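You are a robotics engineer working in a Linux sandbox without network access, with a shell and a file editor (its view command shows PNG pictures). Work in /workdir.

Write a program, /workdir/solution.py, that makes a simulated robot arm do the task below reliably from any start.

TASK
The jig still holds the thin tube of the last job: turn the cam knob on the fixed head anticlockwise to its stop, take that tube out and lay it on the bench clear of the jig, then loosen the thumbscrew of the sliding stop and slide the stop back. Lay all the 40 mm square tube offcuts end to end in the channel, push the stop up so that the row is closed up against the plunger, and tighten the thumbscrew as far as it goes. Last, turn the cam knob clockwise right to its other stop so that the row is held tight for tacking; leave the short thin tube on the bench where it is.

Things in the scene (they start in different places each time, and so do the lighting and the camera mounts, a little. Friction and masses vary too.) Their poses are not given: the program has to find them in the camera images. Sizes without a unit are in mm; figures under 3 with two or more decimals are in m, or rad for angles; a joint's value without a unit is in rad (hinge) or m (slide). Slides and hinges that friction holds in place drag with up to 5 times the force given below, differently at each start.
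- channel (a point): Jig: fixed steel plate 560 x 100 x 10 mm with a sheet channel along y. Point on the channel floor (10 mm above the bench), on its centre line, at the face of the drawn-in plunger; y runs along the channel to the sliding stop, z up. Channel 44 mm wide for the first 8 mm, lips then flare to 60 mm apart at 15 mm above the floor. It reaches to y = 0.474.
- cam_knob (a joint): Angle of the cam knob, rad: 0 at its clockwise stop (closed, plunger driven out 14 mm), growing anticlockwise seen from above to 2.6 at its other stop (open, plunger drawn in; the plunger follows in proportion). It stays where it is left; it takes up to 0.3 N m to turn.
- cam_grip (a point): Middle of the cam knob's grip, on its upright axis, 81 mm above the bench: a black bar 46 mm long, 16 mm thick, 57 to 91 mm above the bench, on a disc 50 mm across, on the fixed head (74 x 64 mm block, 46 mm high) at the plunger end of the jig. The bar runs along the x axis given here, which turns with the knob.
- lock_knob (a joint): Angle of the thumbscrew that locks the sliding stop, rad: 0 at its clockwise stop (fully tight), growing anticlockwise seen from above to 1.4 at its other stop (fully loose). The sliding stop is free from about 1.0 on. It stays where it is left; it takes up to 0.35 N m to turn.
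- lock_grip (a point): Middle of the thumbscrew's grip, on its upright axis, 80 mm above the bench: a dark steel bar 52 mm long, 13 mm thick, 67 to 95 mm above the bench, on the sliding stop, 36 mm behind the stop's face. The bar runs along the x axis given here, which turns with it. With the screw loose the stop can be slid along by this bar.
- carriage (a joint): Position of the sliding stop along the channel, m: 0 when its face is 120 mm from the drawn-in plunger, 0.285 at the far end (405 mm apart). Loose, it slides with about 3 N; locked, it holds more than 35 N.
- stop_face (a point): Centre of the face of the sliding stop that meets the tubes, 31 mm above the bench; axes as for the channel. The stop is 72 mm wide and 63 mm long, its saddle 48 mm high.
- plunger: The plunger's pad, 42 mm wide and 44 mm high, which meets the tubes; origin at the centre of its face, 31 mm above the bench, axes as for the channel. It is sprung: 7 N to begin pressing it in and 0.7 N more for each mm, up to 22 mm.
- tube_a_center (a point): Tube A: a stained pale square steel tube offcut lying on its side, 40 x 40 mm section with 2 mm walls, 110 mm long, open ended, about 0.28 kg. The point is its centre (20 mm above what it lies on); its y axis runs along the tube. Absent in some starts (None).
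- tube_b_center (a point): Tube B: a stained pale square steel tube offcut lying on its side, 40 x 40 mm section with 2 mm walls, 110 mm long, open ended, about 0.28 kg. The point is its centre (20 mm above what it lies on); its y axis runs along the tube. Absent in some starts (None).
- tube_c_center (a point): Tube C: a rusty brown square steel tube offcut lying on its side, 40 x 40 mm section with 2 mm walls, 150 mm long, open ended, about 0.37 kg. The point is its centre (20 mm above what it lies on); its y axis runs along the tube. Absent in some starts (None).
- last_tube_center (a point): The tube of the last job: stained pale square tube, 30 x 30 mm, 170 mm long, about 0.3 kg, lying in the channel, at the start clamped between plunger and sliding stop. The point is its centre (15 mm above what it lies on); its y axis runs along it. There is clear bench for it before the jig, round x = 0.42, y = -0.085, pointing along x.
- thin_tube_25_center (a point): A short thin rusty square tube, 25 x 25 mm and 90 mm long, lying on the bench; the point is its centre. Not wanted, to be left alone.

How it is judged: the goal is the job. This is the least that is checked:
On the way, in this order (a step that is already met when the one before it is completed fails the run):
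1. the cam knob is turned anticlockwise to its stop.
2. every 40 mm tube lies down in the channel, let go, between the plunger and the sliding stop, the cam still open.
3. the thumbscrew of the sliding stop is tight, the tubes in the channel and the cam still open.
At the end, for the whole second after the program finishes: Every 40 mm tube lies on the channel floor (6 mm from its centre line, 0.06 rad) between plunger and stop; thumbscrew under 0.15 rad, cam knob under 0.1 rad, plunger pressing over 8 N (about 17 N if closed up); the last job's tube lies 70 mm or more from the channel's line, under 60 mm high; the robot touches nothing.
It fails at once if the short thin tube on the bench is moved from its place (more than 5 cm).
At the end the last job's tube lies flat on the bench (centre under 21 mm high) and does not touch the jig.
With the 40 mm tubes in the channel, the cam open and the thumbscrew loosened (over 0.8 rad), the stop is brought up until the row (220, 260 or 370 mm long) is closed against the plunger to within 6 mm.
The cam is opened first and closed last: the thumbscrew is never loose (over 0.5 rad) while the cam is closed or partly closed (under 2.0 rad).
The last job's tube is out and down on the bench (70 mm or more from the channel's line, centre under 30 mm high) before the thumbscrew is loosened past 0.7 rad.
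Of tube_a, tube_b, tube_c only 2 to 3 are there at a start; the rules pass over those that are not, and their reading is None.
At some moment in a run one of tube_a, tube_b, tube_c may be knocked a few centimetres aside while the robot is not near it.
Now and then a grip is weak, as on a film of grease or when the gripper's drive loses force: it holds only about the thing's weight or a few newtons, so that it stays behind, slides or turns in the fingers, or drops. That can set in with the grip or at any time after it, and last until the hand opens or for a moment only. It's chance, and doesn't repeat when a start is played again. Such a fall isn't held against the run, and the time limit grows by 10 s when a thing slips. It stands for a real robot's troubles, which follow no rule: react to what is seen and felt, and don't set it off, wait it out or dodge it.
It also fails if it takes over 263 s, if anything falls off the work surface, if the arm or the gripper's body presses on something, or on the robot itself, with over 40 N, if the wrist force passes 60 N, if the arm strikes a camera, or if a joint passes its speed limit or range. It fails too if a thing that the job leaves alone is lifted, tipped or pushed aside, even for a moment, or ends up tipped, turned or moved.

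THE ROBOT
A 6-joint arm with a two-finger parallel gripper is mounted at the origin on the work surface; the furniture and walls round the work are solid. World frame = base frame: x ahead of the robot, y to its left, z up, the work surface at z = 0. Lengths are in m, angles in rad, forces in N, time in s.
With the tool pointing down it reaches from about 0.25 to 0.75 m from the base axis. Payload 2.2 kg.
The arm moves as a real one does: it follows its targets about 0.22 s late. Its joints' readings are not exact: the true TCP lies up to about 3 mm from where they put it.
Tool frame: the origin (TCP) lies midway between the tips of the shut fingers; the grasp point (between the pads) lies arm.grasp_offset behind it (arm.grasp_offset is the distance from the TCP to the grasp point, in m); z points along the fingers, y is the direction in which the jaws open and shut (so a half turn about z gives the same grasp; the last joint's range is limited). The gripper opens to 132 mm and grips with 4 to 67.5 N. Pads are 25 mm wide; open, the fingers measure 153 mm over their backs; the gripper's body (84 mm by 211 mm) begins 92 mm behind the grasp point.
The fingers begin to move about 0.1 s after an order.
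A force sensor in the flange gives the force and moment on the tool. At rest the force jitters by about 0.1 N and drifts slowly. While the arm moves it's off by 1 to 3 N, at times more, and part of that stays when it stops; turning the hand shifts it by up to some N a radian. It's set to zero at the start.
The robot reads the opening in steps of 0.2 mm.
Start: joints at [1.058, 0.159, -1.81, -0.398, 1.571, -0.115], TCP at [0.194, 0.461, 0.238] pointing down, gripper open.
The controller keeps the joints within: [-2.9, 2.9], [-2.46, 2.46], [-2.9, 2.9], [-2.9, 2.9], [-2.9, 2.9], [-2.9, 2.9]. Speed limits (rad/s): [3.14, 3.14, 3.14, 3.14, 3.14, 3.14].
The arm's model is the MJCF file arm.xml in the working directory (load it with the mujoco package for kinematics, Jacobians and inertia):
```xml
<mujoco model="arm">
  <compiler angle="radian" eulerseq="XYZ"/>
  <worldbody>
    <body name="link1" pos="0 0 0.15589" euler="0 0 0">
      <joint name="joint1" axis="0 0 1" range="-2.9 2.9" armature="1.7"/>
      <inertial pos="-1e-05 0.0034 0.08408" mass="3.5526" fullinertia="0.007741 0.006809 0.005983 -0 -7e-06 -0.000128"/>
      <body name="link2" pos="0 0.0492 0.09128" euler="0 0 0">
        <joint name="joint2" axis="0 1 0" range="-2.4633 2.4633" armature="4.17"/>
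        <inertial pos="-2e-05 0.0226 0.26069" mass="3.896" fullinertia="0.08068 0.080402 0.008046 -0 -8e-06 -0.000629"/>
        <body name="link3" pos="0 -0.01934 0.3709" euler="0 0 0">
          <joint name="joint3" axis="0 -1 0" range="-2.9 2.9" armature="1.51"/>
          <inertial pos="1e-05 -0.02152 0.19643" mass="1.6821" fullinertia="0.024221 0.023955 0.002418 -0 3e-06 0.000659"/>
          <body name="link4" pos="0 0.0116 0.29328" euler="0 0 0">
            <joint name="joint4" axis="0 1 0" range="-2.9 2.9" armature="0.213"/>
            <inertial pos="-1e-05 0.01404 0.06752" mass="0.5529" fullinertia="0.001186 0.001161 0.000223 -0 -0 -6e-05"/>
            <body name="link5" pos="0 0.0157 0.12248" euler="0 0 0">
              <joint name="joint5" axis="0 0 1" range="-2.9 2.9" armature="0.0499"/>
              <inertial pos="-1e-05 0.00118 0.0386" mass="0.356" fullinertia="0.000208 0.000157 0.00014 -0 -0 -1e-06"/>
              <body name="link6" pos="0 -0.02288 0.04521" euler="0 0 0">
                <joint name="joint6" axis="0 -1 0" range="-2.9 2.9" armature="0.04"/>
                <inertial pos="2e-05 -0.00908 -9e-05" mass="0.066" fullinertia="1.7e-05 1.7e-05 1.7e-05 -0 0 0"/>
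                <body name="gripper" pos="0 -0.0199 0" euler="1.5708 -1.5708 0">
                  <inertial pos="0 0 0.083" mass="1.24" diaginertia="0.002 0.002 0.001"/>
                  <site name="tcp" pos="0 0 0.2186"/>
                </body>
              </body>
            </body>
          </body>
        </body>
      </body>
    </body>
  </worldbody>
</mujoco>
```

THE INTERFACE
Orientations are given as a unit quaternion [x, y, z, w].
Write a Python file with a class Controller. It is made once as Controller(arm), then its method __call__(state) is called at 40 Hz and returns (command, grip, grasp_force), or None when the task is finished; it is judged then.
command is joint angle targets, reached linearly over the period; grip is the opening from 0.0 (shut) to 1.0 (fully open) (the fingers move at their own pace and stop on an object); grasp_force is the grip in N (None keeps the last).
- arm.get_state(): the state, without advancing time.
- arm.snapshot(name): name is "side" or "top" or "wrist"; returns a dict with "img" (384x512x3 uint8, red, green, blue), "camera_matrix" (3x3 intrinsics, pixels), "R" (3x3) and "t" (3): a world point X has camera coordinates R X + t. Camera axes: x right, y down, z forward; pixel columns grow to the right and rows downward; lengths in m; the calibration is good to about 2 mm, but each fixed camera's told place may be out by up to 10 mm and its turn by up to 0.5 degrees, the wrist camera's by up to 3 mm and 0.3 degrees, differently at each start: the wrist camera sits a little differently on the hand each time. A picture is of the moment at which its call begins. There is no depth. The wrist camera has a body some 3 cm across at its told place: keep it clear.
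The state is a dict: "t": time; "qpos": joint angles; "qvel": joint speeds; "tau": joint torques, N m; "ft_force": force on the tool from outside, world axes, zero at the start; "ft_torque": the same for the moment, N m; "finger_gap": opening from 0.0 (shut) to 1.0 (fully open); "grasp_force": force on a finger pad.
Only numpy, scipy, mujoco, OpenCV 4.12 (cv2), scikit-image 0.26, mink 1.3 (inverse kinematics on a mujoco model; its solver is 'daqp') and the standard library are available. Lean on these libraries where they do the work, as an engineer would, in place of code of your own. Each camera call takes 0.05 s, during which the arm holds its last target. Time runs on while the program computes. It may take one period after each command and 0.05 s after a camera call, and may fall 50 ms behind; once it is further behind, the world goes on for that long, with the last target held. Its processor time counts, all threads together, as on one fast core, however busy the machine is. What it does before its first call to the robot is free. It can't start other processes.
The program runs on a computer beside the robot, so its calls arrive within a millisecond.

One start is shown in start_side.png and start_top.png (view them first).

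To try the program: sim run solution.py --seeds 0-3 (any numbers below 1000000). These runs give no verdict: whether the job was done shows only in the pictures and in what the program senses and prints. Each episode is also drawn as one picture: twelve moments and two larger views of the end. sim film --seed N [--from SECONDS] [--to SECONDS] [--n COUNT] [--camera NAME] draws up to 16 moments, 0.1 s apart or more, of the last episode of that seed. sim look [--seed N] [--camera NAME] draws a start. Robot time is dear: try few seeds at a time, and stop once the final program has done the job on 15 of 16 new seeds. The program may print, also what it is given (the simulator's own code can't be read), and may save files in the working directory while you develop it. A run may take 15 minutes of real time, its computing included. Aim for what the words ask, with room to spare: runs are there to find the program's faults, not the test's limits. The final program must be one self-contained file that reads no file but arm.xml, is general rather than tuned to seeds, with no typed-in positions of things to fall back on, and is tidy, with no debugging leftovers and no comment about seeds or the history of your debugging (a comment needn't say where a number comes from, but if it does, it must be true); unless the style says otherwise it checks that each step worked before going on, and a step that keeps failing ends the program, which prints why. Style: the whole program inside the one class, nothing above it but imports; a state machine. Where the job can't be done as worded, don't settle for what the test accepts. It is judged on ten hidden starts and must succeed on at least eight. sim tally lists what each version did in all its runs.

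```bash
cd /workdir; ls -la; sim --help; cat arm.xml | head -5; nproc
```

View /workdir/start_side.png

View /workdir/start_top.png

```text
total 540
drwxr-xr-x  3 agent agent   4096 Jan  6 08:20 .
drwxr-xr-x 23 root  root    4096 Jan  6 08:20 ..
-rw-r--r--  1 agent agent   2059 Jan  1  1970 arm.xml
drwxr-xr-x  2 agent agent   4096 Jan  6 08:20 pics
-rw-r--r--  1 agent agent 257397 Jan  1  1970 start_side.png
-rw-r--r--  1 agent agent 277813 Jan  1  1970 start_top.png
usage: sim [-h] {run,look,film,tally} ...

positional arguments:
  {run,look,film,tally}

options:
  -h, --help            show this help message and exit
<mujoco model="arm">
  <compiler angle="radian" eulerseq="XYZ"/>
  <worldbody>
    <body name="link1" pos="0 0 0.15589" euler="0 0 0">
      <joint name="joint1" axis="0 0 1" range="-2.9 2.9" armature="1.7"/>
4
```

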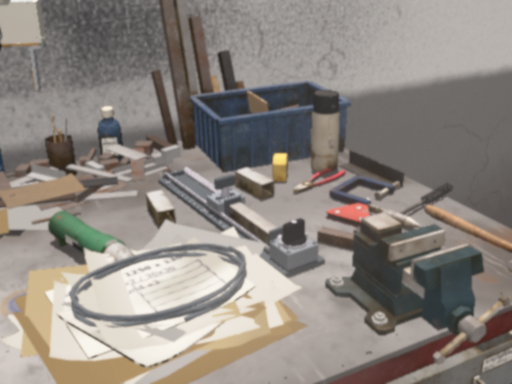

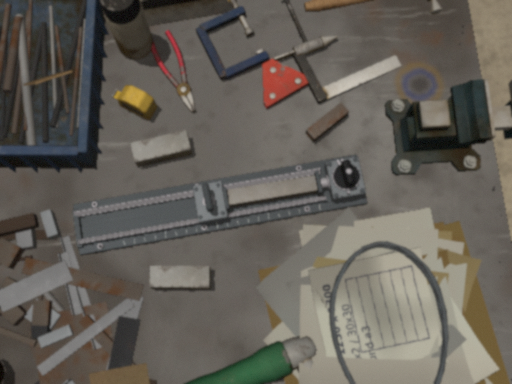

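```bash
cd /workdir; for c in run look film tally; do sim $c --help; done; ls pics; sim tally; which python python3; python3 -c "import cv2,mujoco,mink,scipy;print(mujoco.__version__,scipy.__version__)"; python3 -c "import matplotlib"
```

```bash
cd /workdir; time sim look --seed 1; sim look --seed 2 --camera top; sim look --seed 2 --camera wrist; ls pics
```

```text
usage: sim run [-h] [--seeds SEEDS] [--film] program

positional arguments:
  program

options:
  -h, --help     show this help message and exit
  --seeds SEEDS
  --film
usage: sim look [-h] [--seed SEED] [--camera CAMERA]

options:
  -h, --help       show this help message and exit
  --seed SEED
  --camera CAMERA
usage: sim film [-h] [--seed SEED] [--from START] [--to STOP] [--n N]
                [--camera CAMERA]

options:
  -h, --help       show this help message and exit
  --seed SEED
  --from START
  --to STOP
  --n N
  --camera CAMERA
usage: sim tally [-h] [program]

positional arguments:
  program

options:
  -h, --help  show this help message and exit
no runs yet
/bin/python
/bin/python3
3.10.0 1.16.1
Traceback (most recent call last):
  File "<string>", line 1, in <module>
    import matplotlib
ModuleNotFoundError: No module named 'matplotlib'
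```

```text
picture: /workdir/pics/look_1.png
picture: /workdir/pics/look_2.png
picture: /workdir/pics/look_3.png
look_1.png
look_2.png
look_3.png

real	0m4.464s
user	0m0.031s
sys	0m0.008s
```

View /workdir/pics/look_1.png

View /workdir/pics/look_2.png

View /workdir/pics/look_3.png

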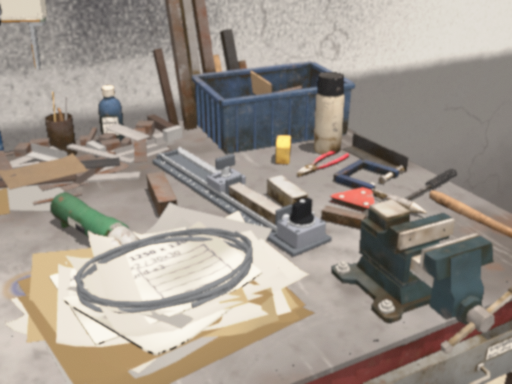

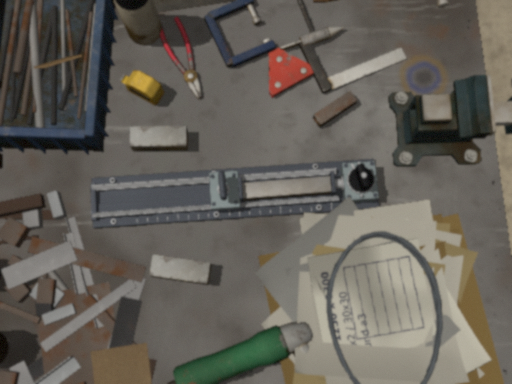

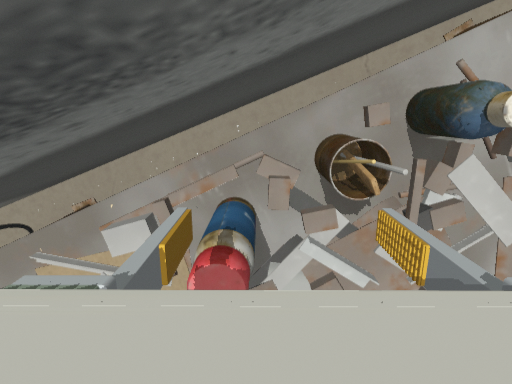

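```bash
cd /workdir; for s in 3 4 5 6 7 8 9 10 11 12 13 14; do sim look --seed $s --camera top; done >/dev/null; python3 -c "
import cv2,numpy as np
im=[cv2.imread(f'pics/look_{i}.png') for i in range(4,16)]
cv2.imwrite('m.png',np.vstack([np.hstack(im[i*3:i*3+3]) for i in range(4)]))"
mkdir -p dev data; cat > dev/probe0.py <<'E'
import numpy as np, pickle, os
class Controller:
    def __init__(s,arm):
        s.arm=arm
        print(arm.grasp_offset, [a for a in dir(arm) if a[0]!='_'], os.getcwd())
    def __call__(s,st):
        np.set_printoptions(precision=4,suppress=True)
        print(st)
        d={}
        for n in ('top','side','wrist'):
            d[n]=s.arm.snapshot(n); c=d[n]
            print(n,c.keys(),c['camera_matrix'],c['R'],-c['R'].T@c['t'])
        d['st']=st
        pickle.dump(d,open('data/p0.pkl','wb'))
        return None
E
sim run dev/probe0.py --seeds 0
```

View /workdir/m.png

```text
seed 0: ran (1.45 s)
  peaks (forces smoothed over 0.04 s; joint_speed as a share of its limit): {'wrist_N': 0.18, 'joint_speed': 0.0}
  printed:
    0.0115 ['MotionError', 'get_state', 'grasp_offset', 'snapshot'] /workdir
    {'t': 0.0, 'qpos': array([ 1.0584,  0.1595, -1.8106, -0.3971,  1.5708, -0.1146]), 'qvel': array([ 0.0017, -0.0011, -0.003 , -0.0012, -0.0027,  0.0002]), 'tau': array([  0.0044, -22.9465,  16.4182,  -2.9933,   0.0018,   0.0022]), 'ft_force': array([0., 0., 0.]), 'ft_torque': array([-0.    , -0.0005,  0.0003]), 'grasp_force': 0.0, 'finger_gap': 1.00074040495618}
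    top dict_keys(['img', 'camera_matrix', 'R', 't']) [[715.0323   0.     254.5662]
     [  0.     715.0323 190.3955]
     [  0.       0.       1.    ]] [[-0.0072 -1.      0.0007]
     [-0.9781  0.0069 -0.2082]
     [ 0.2082 -0.0022 -0.9781]] [ 0.316  -0.0543  1.364 ]
    side dict_keys(['img', 'camera_matrix', 'R', 't']) [[624.592    0.     241.6573]
     [  0.     624.592  190.2199]
     [  0.       0.       1.    ]] [[ 0.8996 -0.4359 -0.0247]
     [-0.2016 -0.3645 -0.9091]
     [ 0.3873  0.8229 -0.4157]] [ 0.0615 -1.1611  0.621 ]
    wrist dict_keys(['img', 'camera_matrix', 'R', 't']) [[292.9481   0.     258.3896]
     [  0.     292.9481 185.7601]
     [  0.       0.       1.    ]] [[ 0.9218 -0.3877  0.0003]
     [-0.377  -0.8962  0.2341]
     [-0.0904 -0.2159 -0.9722]] [0.2065 0.5353 0.4366]
1 run
```

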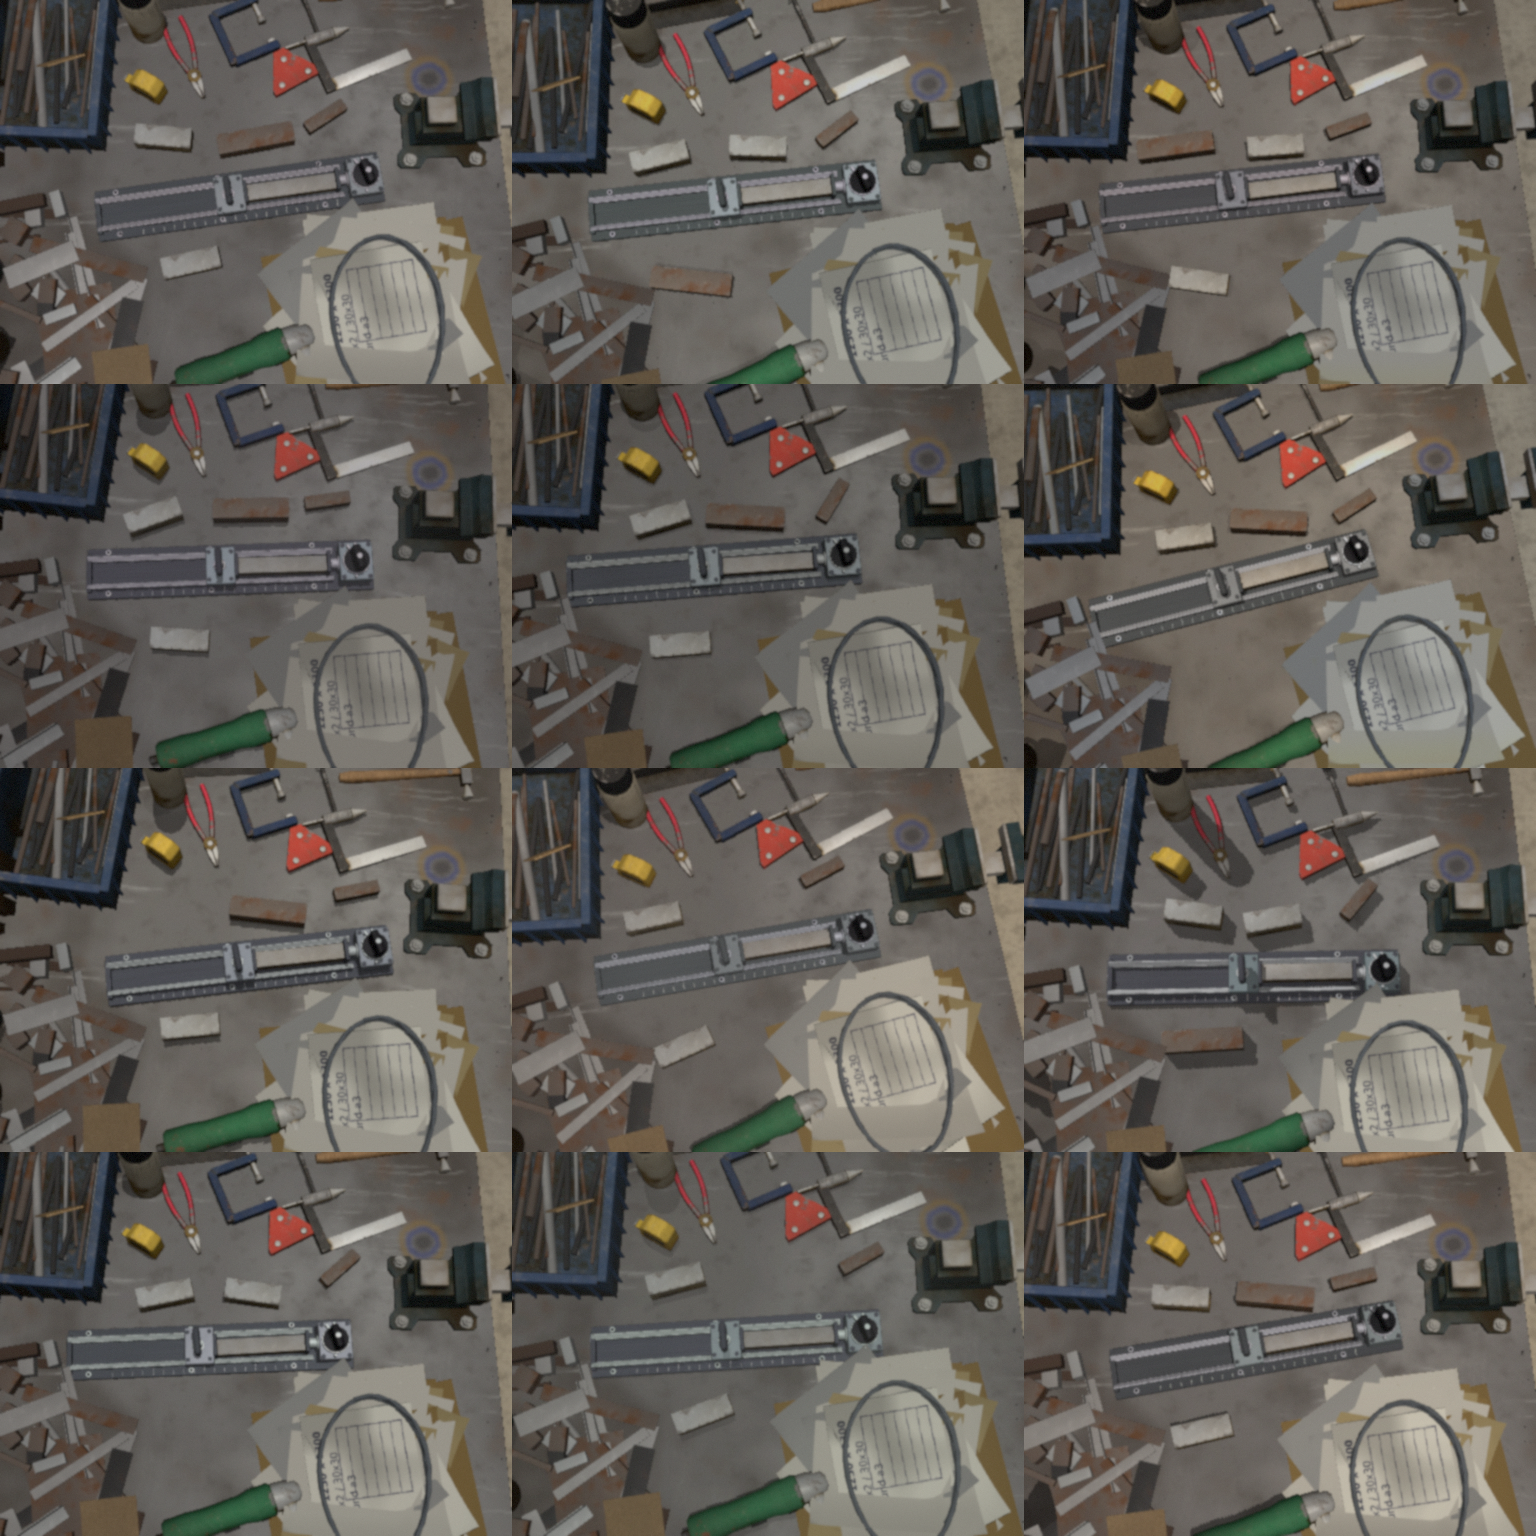

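```bash
cd /workdir; cat > dev/k.py <<'E'
import numpy as np,pickle,mujoco,cv2,mink,time
np.set_printoptions(precision=4,suppress=True)
d=pickle.load(open('data/p0.pkl','rb'))
m=mujoco.MjModel.from_xml_path('arm.xml');D=mujoco.MjData(m)
D.qpos[:]=d['st']['qpos'];mujoco.mj_kinematics(m,D)
p=D.site_xpos[0];R=D.site_xmat[0].reshape(3,3);print(p,R)
w=d['wrist'];print(R.T@(-w['R'].T@w['t']-p)); print(w['R']@R)
c=d['top']
# ortho
def ortho(c,z,x0,x1,y0,y1,s):
    A=np.array([[0,-s,x1],[-s,0,y1],[0,0,z],[0,0,1]])
    H=c['camera_matrix']@np.c_[c['R'],c['t']]@A
    return cv2.warpPerspective(c['img'],H,(int((y1-y0)/s),int((x1-x0)/s)),flags=cv2.INTER_CUBIC|cv2.WARP_INVERSE_MAP)
o=ortho(c,0.02,0.2,1.0,-0.6,0.5,0.001)[:,:,::-1].copy()
for x in np.arange(.2,1,.1): cv2.line(o,(0,int((1-x)*1000)),(1100,int((1-x)*1000)),(0,255,255),1); cv2.putText(o,'%.1f'%x,(0,int((1-x)*1000)),0,.5,(0,255,255))
for y in np.arange(-.6,.5,.1): cv2.line(o,(int((.5-y)*1000),0),(int((.5-y)*1000),800),(0,255,255),1); cv2.putText(o,'%.1f'%y,(int((.5-y)*1000),15),0,.5,(0,255,255))
cv2.imwrite('m.png',o)
E
python3 dev/k.py
```

View /workdir/m.png

```text
[0.1935 0.4605 0.2376] [[ 0.3874  0.9219 -0.001 ]
 [ 0.9219 -0.3874 -0.0019]
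 [-0.0021 -0.0002 -1.    ]]
[ 0.0736 -0.017  -0.1992]
[[-0.0003  1.     -0.0006]
 [-0.9727 -0.0004 -0.232 ]
 [-0.232   0.0005  0.9727]]
```

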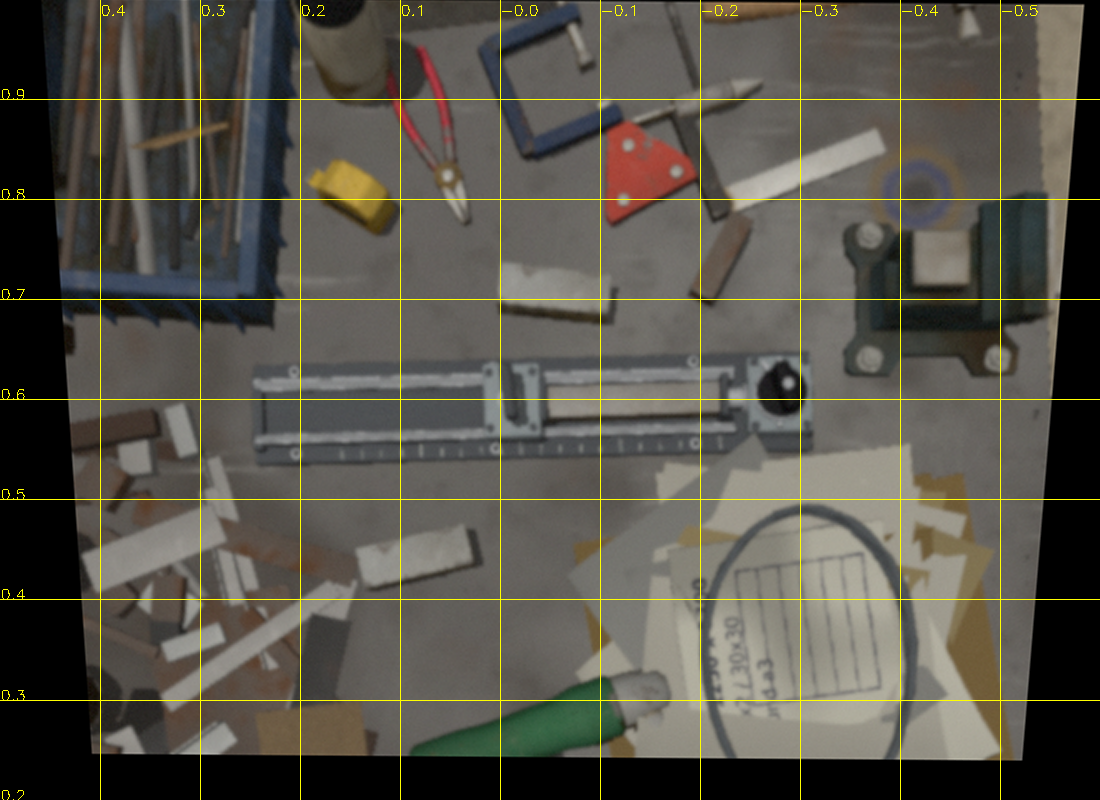

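```bash
cd /workdir; cat > dev/base.py <<'E'
import numpy as np, pickle, os, mujoco, mink, time
from scipy.spatial.transform import Rotation
class Base:
    DT=0.025
    def __init__(s,arm):
        s.arm=arm
        s.model=mujoco.MjModel.from_xml_path('arm.xml'); s.data=mujoco.MjData(s.model)
        s.cfg=mink.Configuration(s.model)
        s.task=mink.FrameTask('tcp','site',position_cost=1.0,orientation_cost=0.3,lm_damping=1e-3)
        s.gen=None; s.grip=1.0; s.force=40; s.log=[]; s.shots=[]
    def fk(s,q):
        s.data.qpos[:]=q; mujoco.mj_kinematics(s.model,s.data)
        return s.data.site_xpos[0].copy(), s.data.site_xmat[0].reshape(3,3).copy()
    def ik(s,pose):
        c,n=np.cos(pose[3]),np.sin(pose[3])
        R=np.array([[c,n,0],[n,-c,0],[0,0,-1]])
        s.task.set_target(mink.SE3.from_rotation_and_translation(mink.SO3.from_matrix(R),pose[:3]))
        for i in range(3):
            s.cfg.integrate_inplace(mink.solve_ik(s.cfg,[s.task],1.0,'daqp',1e-8),1.0)
        return s.cfg.q.copy()
    def __call__(s,st):
        s.st=st
        if s.gen is None:
            s.cfg.update(st['qpos']); p,R=s.fk(st['qpos']); s.pose=np.r_[p,np.arctan2(R[1,0],R[0,0])]; s.gen=s.run()
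        try: next(s.gen)
        except StopIteration:
            pickle.dump(dict(log=s.log,shots=s.shots),open('data/%s_%d.pkl'%(s.NAME,len([f for f in os.listdir('data') if f.startswith(s.NAME)])*1000+np.random.RandomState(int(s.shots[0]['img'].sum()%2**31)).randint(1000)),'wb')); return None
        s.log.append(dict(st,cmd=s.pose.copy(),grip=s.grip))
        return s.ik(s.pose),s.grip,s.force
    def wait(s,t):
        for i in range(int(round(t/s.DT))): yield
    def move(s,goal,v=0.3,w=1.2):
        a=s.pose.copy(); goal=np.array(goal,float)
        T=max(0.4,1.5*np.linalg.norm(goal[:3]-a[:3])/v,1.5*abs(goal[3]-a[3])/w); n=int(T/s.DT)
        for i in range(1,n+1):
            u=i/n; s.pose=a+(goal-a)*(3*u*u-2*u**3); yield
    def shot(s,name,tag=''):
        st=s.arm.get_state(); d=s.arm.snapshot(name); d.update(st=st,name=name,tag=tag); s.shots.append(d); return d
E
cat dev/base.py > dev/probe1.py; cat >> dev/probe1.py <<'E'
class Controller(Base):
    NAME='s1'
    def run(s):
        s.shot('top'); s.shot('side'); yield
        for P in [(0.50,0.12,0.24,0),(0.62,0.08,0.2,0),(0.62,-0.18,0.2,0),(0.60,-0.25,0.13,0),(0.60,-0.25,0.13,1.57),(0.60,-0.25,0.13,-1.57),(0.59,0.0,0.13,-1.57),(0.59,0.0,0.13,0),(0.59,0.0,0.13,1.57)]:
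            yield from s.move(P); yield from s.wait(0.6); s.shot('wrist'); s.shot('top')
            print(s.fk(s.st['qpos'])[0]-P[:3], s.st['ft_force'], s.st['qpos'])
E
sim run dev/probe1.py --seeds 0,8; ls data
```

```text
seed 0: ran (23.47 s)
  peaks (forces smoothed over 0.04 s; joint_speed as a share of its limit): {'wrist_N': 1.81, 'joint_speed': 0.38}
  printed:
    [-1.54226728e-04  2.13572309e-04  3.18006651e-05] [ 7.22582158 -7.42068508 -0.17324145] [ 0.12460253  0.1932312  -1.76122399 -0.38380206  1.57079544  0.12406743]
    [-0.00029153  0.0002447   0.0003485 ] [ 7.19432254 -7.21758753 -0.26311374] [ 0.03716867  0.51305077 -1.437296   -0.37998301  1.57079649  0.03723037]
    [3.34828311e-05 5.06776324e-04 6.47157902e-06] [ 7.37068108 -6.53785545  0.08071689] [-0.37045741  0.56663708 -1.34745664 -0.34329942  1.57079856 -0.37102959]
    [0.00039936 0.0003567  0.00067831] [ 7.61347476 -6.78015896  0.22368075] [-0.48207263  0.65852702 -1.44351455 -0.5319804   1.57080193 -0.48254748]
    [2.65530021e-05 2.70396158e-06 4.56102328e-05] [-3.75919565 -0.06182694  0.39808394] [-0.48282448  0.65916168 -1.44437516 -0.53281616  1.57080742 -2.05241916]
    [2.97913380e-05 8.21885588e-06 4.01050238e-05] [  0.26181635 -17.92012057   0.05638651] [-0.4828093   0.65917209 -1.44437126 -0.53281376  1.5707914   1.0868952 ]
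    [ 8.36635455e-07 -4.53053642e-04 -6.21931470e-05] [  0.09262163 -17.98924363  -0.15971368] [-0.09779839  0.52424335 -1.69414123 -0.64749316  1.57078955  1.47273937]
    [ 4.52740800e-06 -3.73901093e-06  1.75236476e-06] [ 7.27448142 -6.95081712 -0.16901276] [-0.09704135  0.52411717 -1.69416869 -0.64749838  1.57079823 -0.09642602]
    [ 7.27197507e-06 -6.26548120e-06  6.13180370e-06] [-3.79893369  0.04196516 -0.02368522] [-0.09704816  0.52411348 -1.69416564 -0.64750427  1.57080827 -1.66660518]
seed 8: ran (23.47 s)
  peaks (forces smoothed over 0.04 s; joint_speed as a share of its limit): {'wrist_N': 1.81, 'joint_speed': 0.38}
  printed:
    [-1.57129905e-04  2.15518332e-04  2.50773949e-05] [-3.34094582  7.05798147 -0.08880398] [ 0.1246096   0.19323963 -1.76122904 -0.38380091  1.57079038  0.12406   ]
    [-0.00028997  0.00024674  0.00035131] [-3.15664062  7.94448692  0.0679963 ] [ 0.03716929  0.51305216 -1.43728338 -0.37997179  1.57080259  0.03723074]
    [2.98452133e-05 5.01577519e-04 5.86351393e-06] [-2.40179263  7.88619541 -0.12291069] [-0.37046422  0.56663507 -1.34745956 -0.34329583  1.57079175 -0.37103208]
    [0.00039958 0.00036419 0.00067602] [-2.70602124  7.33819249  0.49948948] [-0.482063    0.65852699 -1.44351807 -0.53197548  1.57080385 -0.48254714]
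    [2.77780469e-05 7.47724490e-06 4.56581052e-05] [ 2.73246207 -1.07831521  0.0789035 ] [-0.48281571  0.65916019 -1.44437769 -0.53281707  1.57080403 -2.05241636]
    [2.83293234e-05 1.20098787e-05 3.78725114e-05] [ 5.72799199 13.25240316 -0.06155817] [-0.48280445  0.65917258 -1.44437234 -0.53280505  1.57078963  1.08689364]
    [ 4.98085350e-06 -4.58238817e-04 -5.89559150e-05] [ 5.48664233 13.33713672  0.21571592] [-0.09780585  0.5242431  -1.6941378  -0.64750339  1.57078812  1.47273644]
    [ 3.71192758e-06 -6.46635434e-06  3.54535031e-06] [-3.17569021  7.35570944  0.02963969] [-0.09704631  0.52411118 -1.69417484 -0.64750284  1.57079868 -0.09642916]
    [ 1.94937834e-07 -4.61060107e-06  2.58068764e-06] [ 2.18327262 -1.34470152  0.10047197] [-0.09704384  0.52410959 -1.69417458 -0.64749091  1.57080225 -1.66660528]
seed 0 drawn, picture: /workdir/pics/film_3_0.png
seed 8 drawn, picture: /workdir/pics/film_3_8.png
2 run
p0.pkl
s1_1611.pkl
s1_595.pkl
```

```bash
cd /workdir; cat > dev/show.py <<'E'
import sys,pickle,cv2,numpy as np
d=pickle.load(open(sys.argv[1],'rb'))
im=[s['img'][:,:,::-1] for s in d['shots'] if s['name']=='wrist']
while len(im)%3: im.append(im[0]*0)
cv2.imwrite(sys.argv[2],np.vstack([np.hstack(im[i:i+3]) for i in range(0,len(im),3)]))
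E
python3 dev/show.py data/s1_595.pkl m.png; python3 dev/show.py data/s1_1611.pkl m2.png
```

View /workdir/m.png

View /workdir/m2.png

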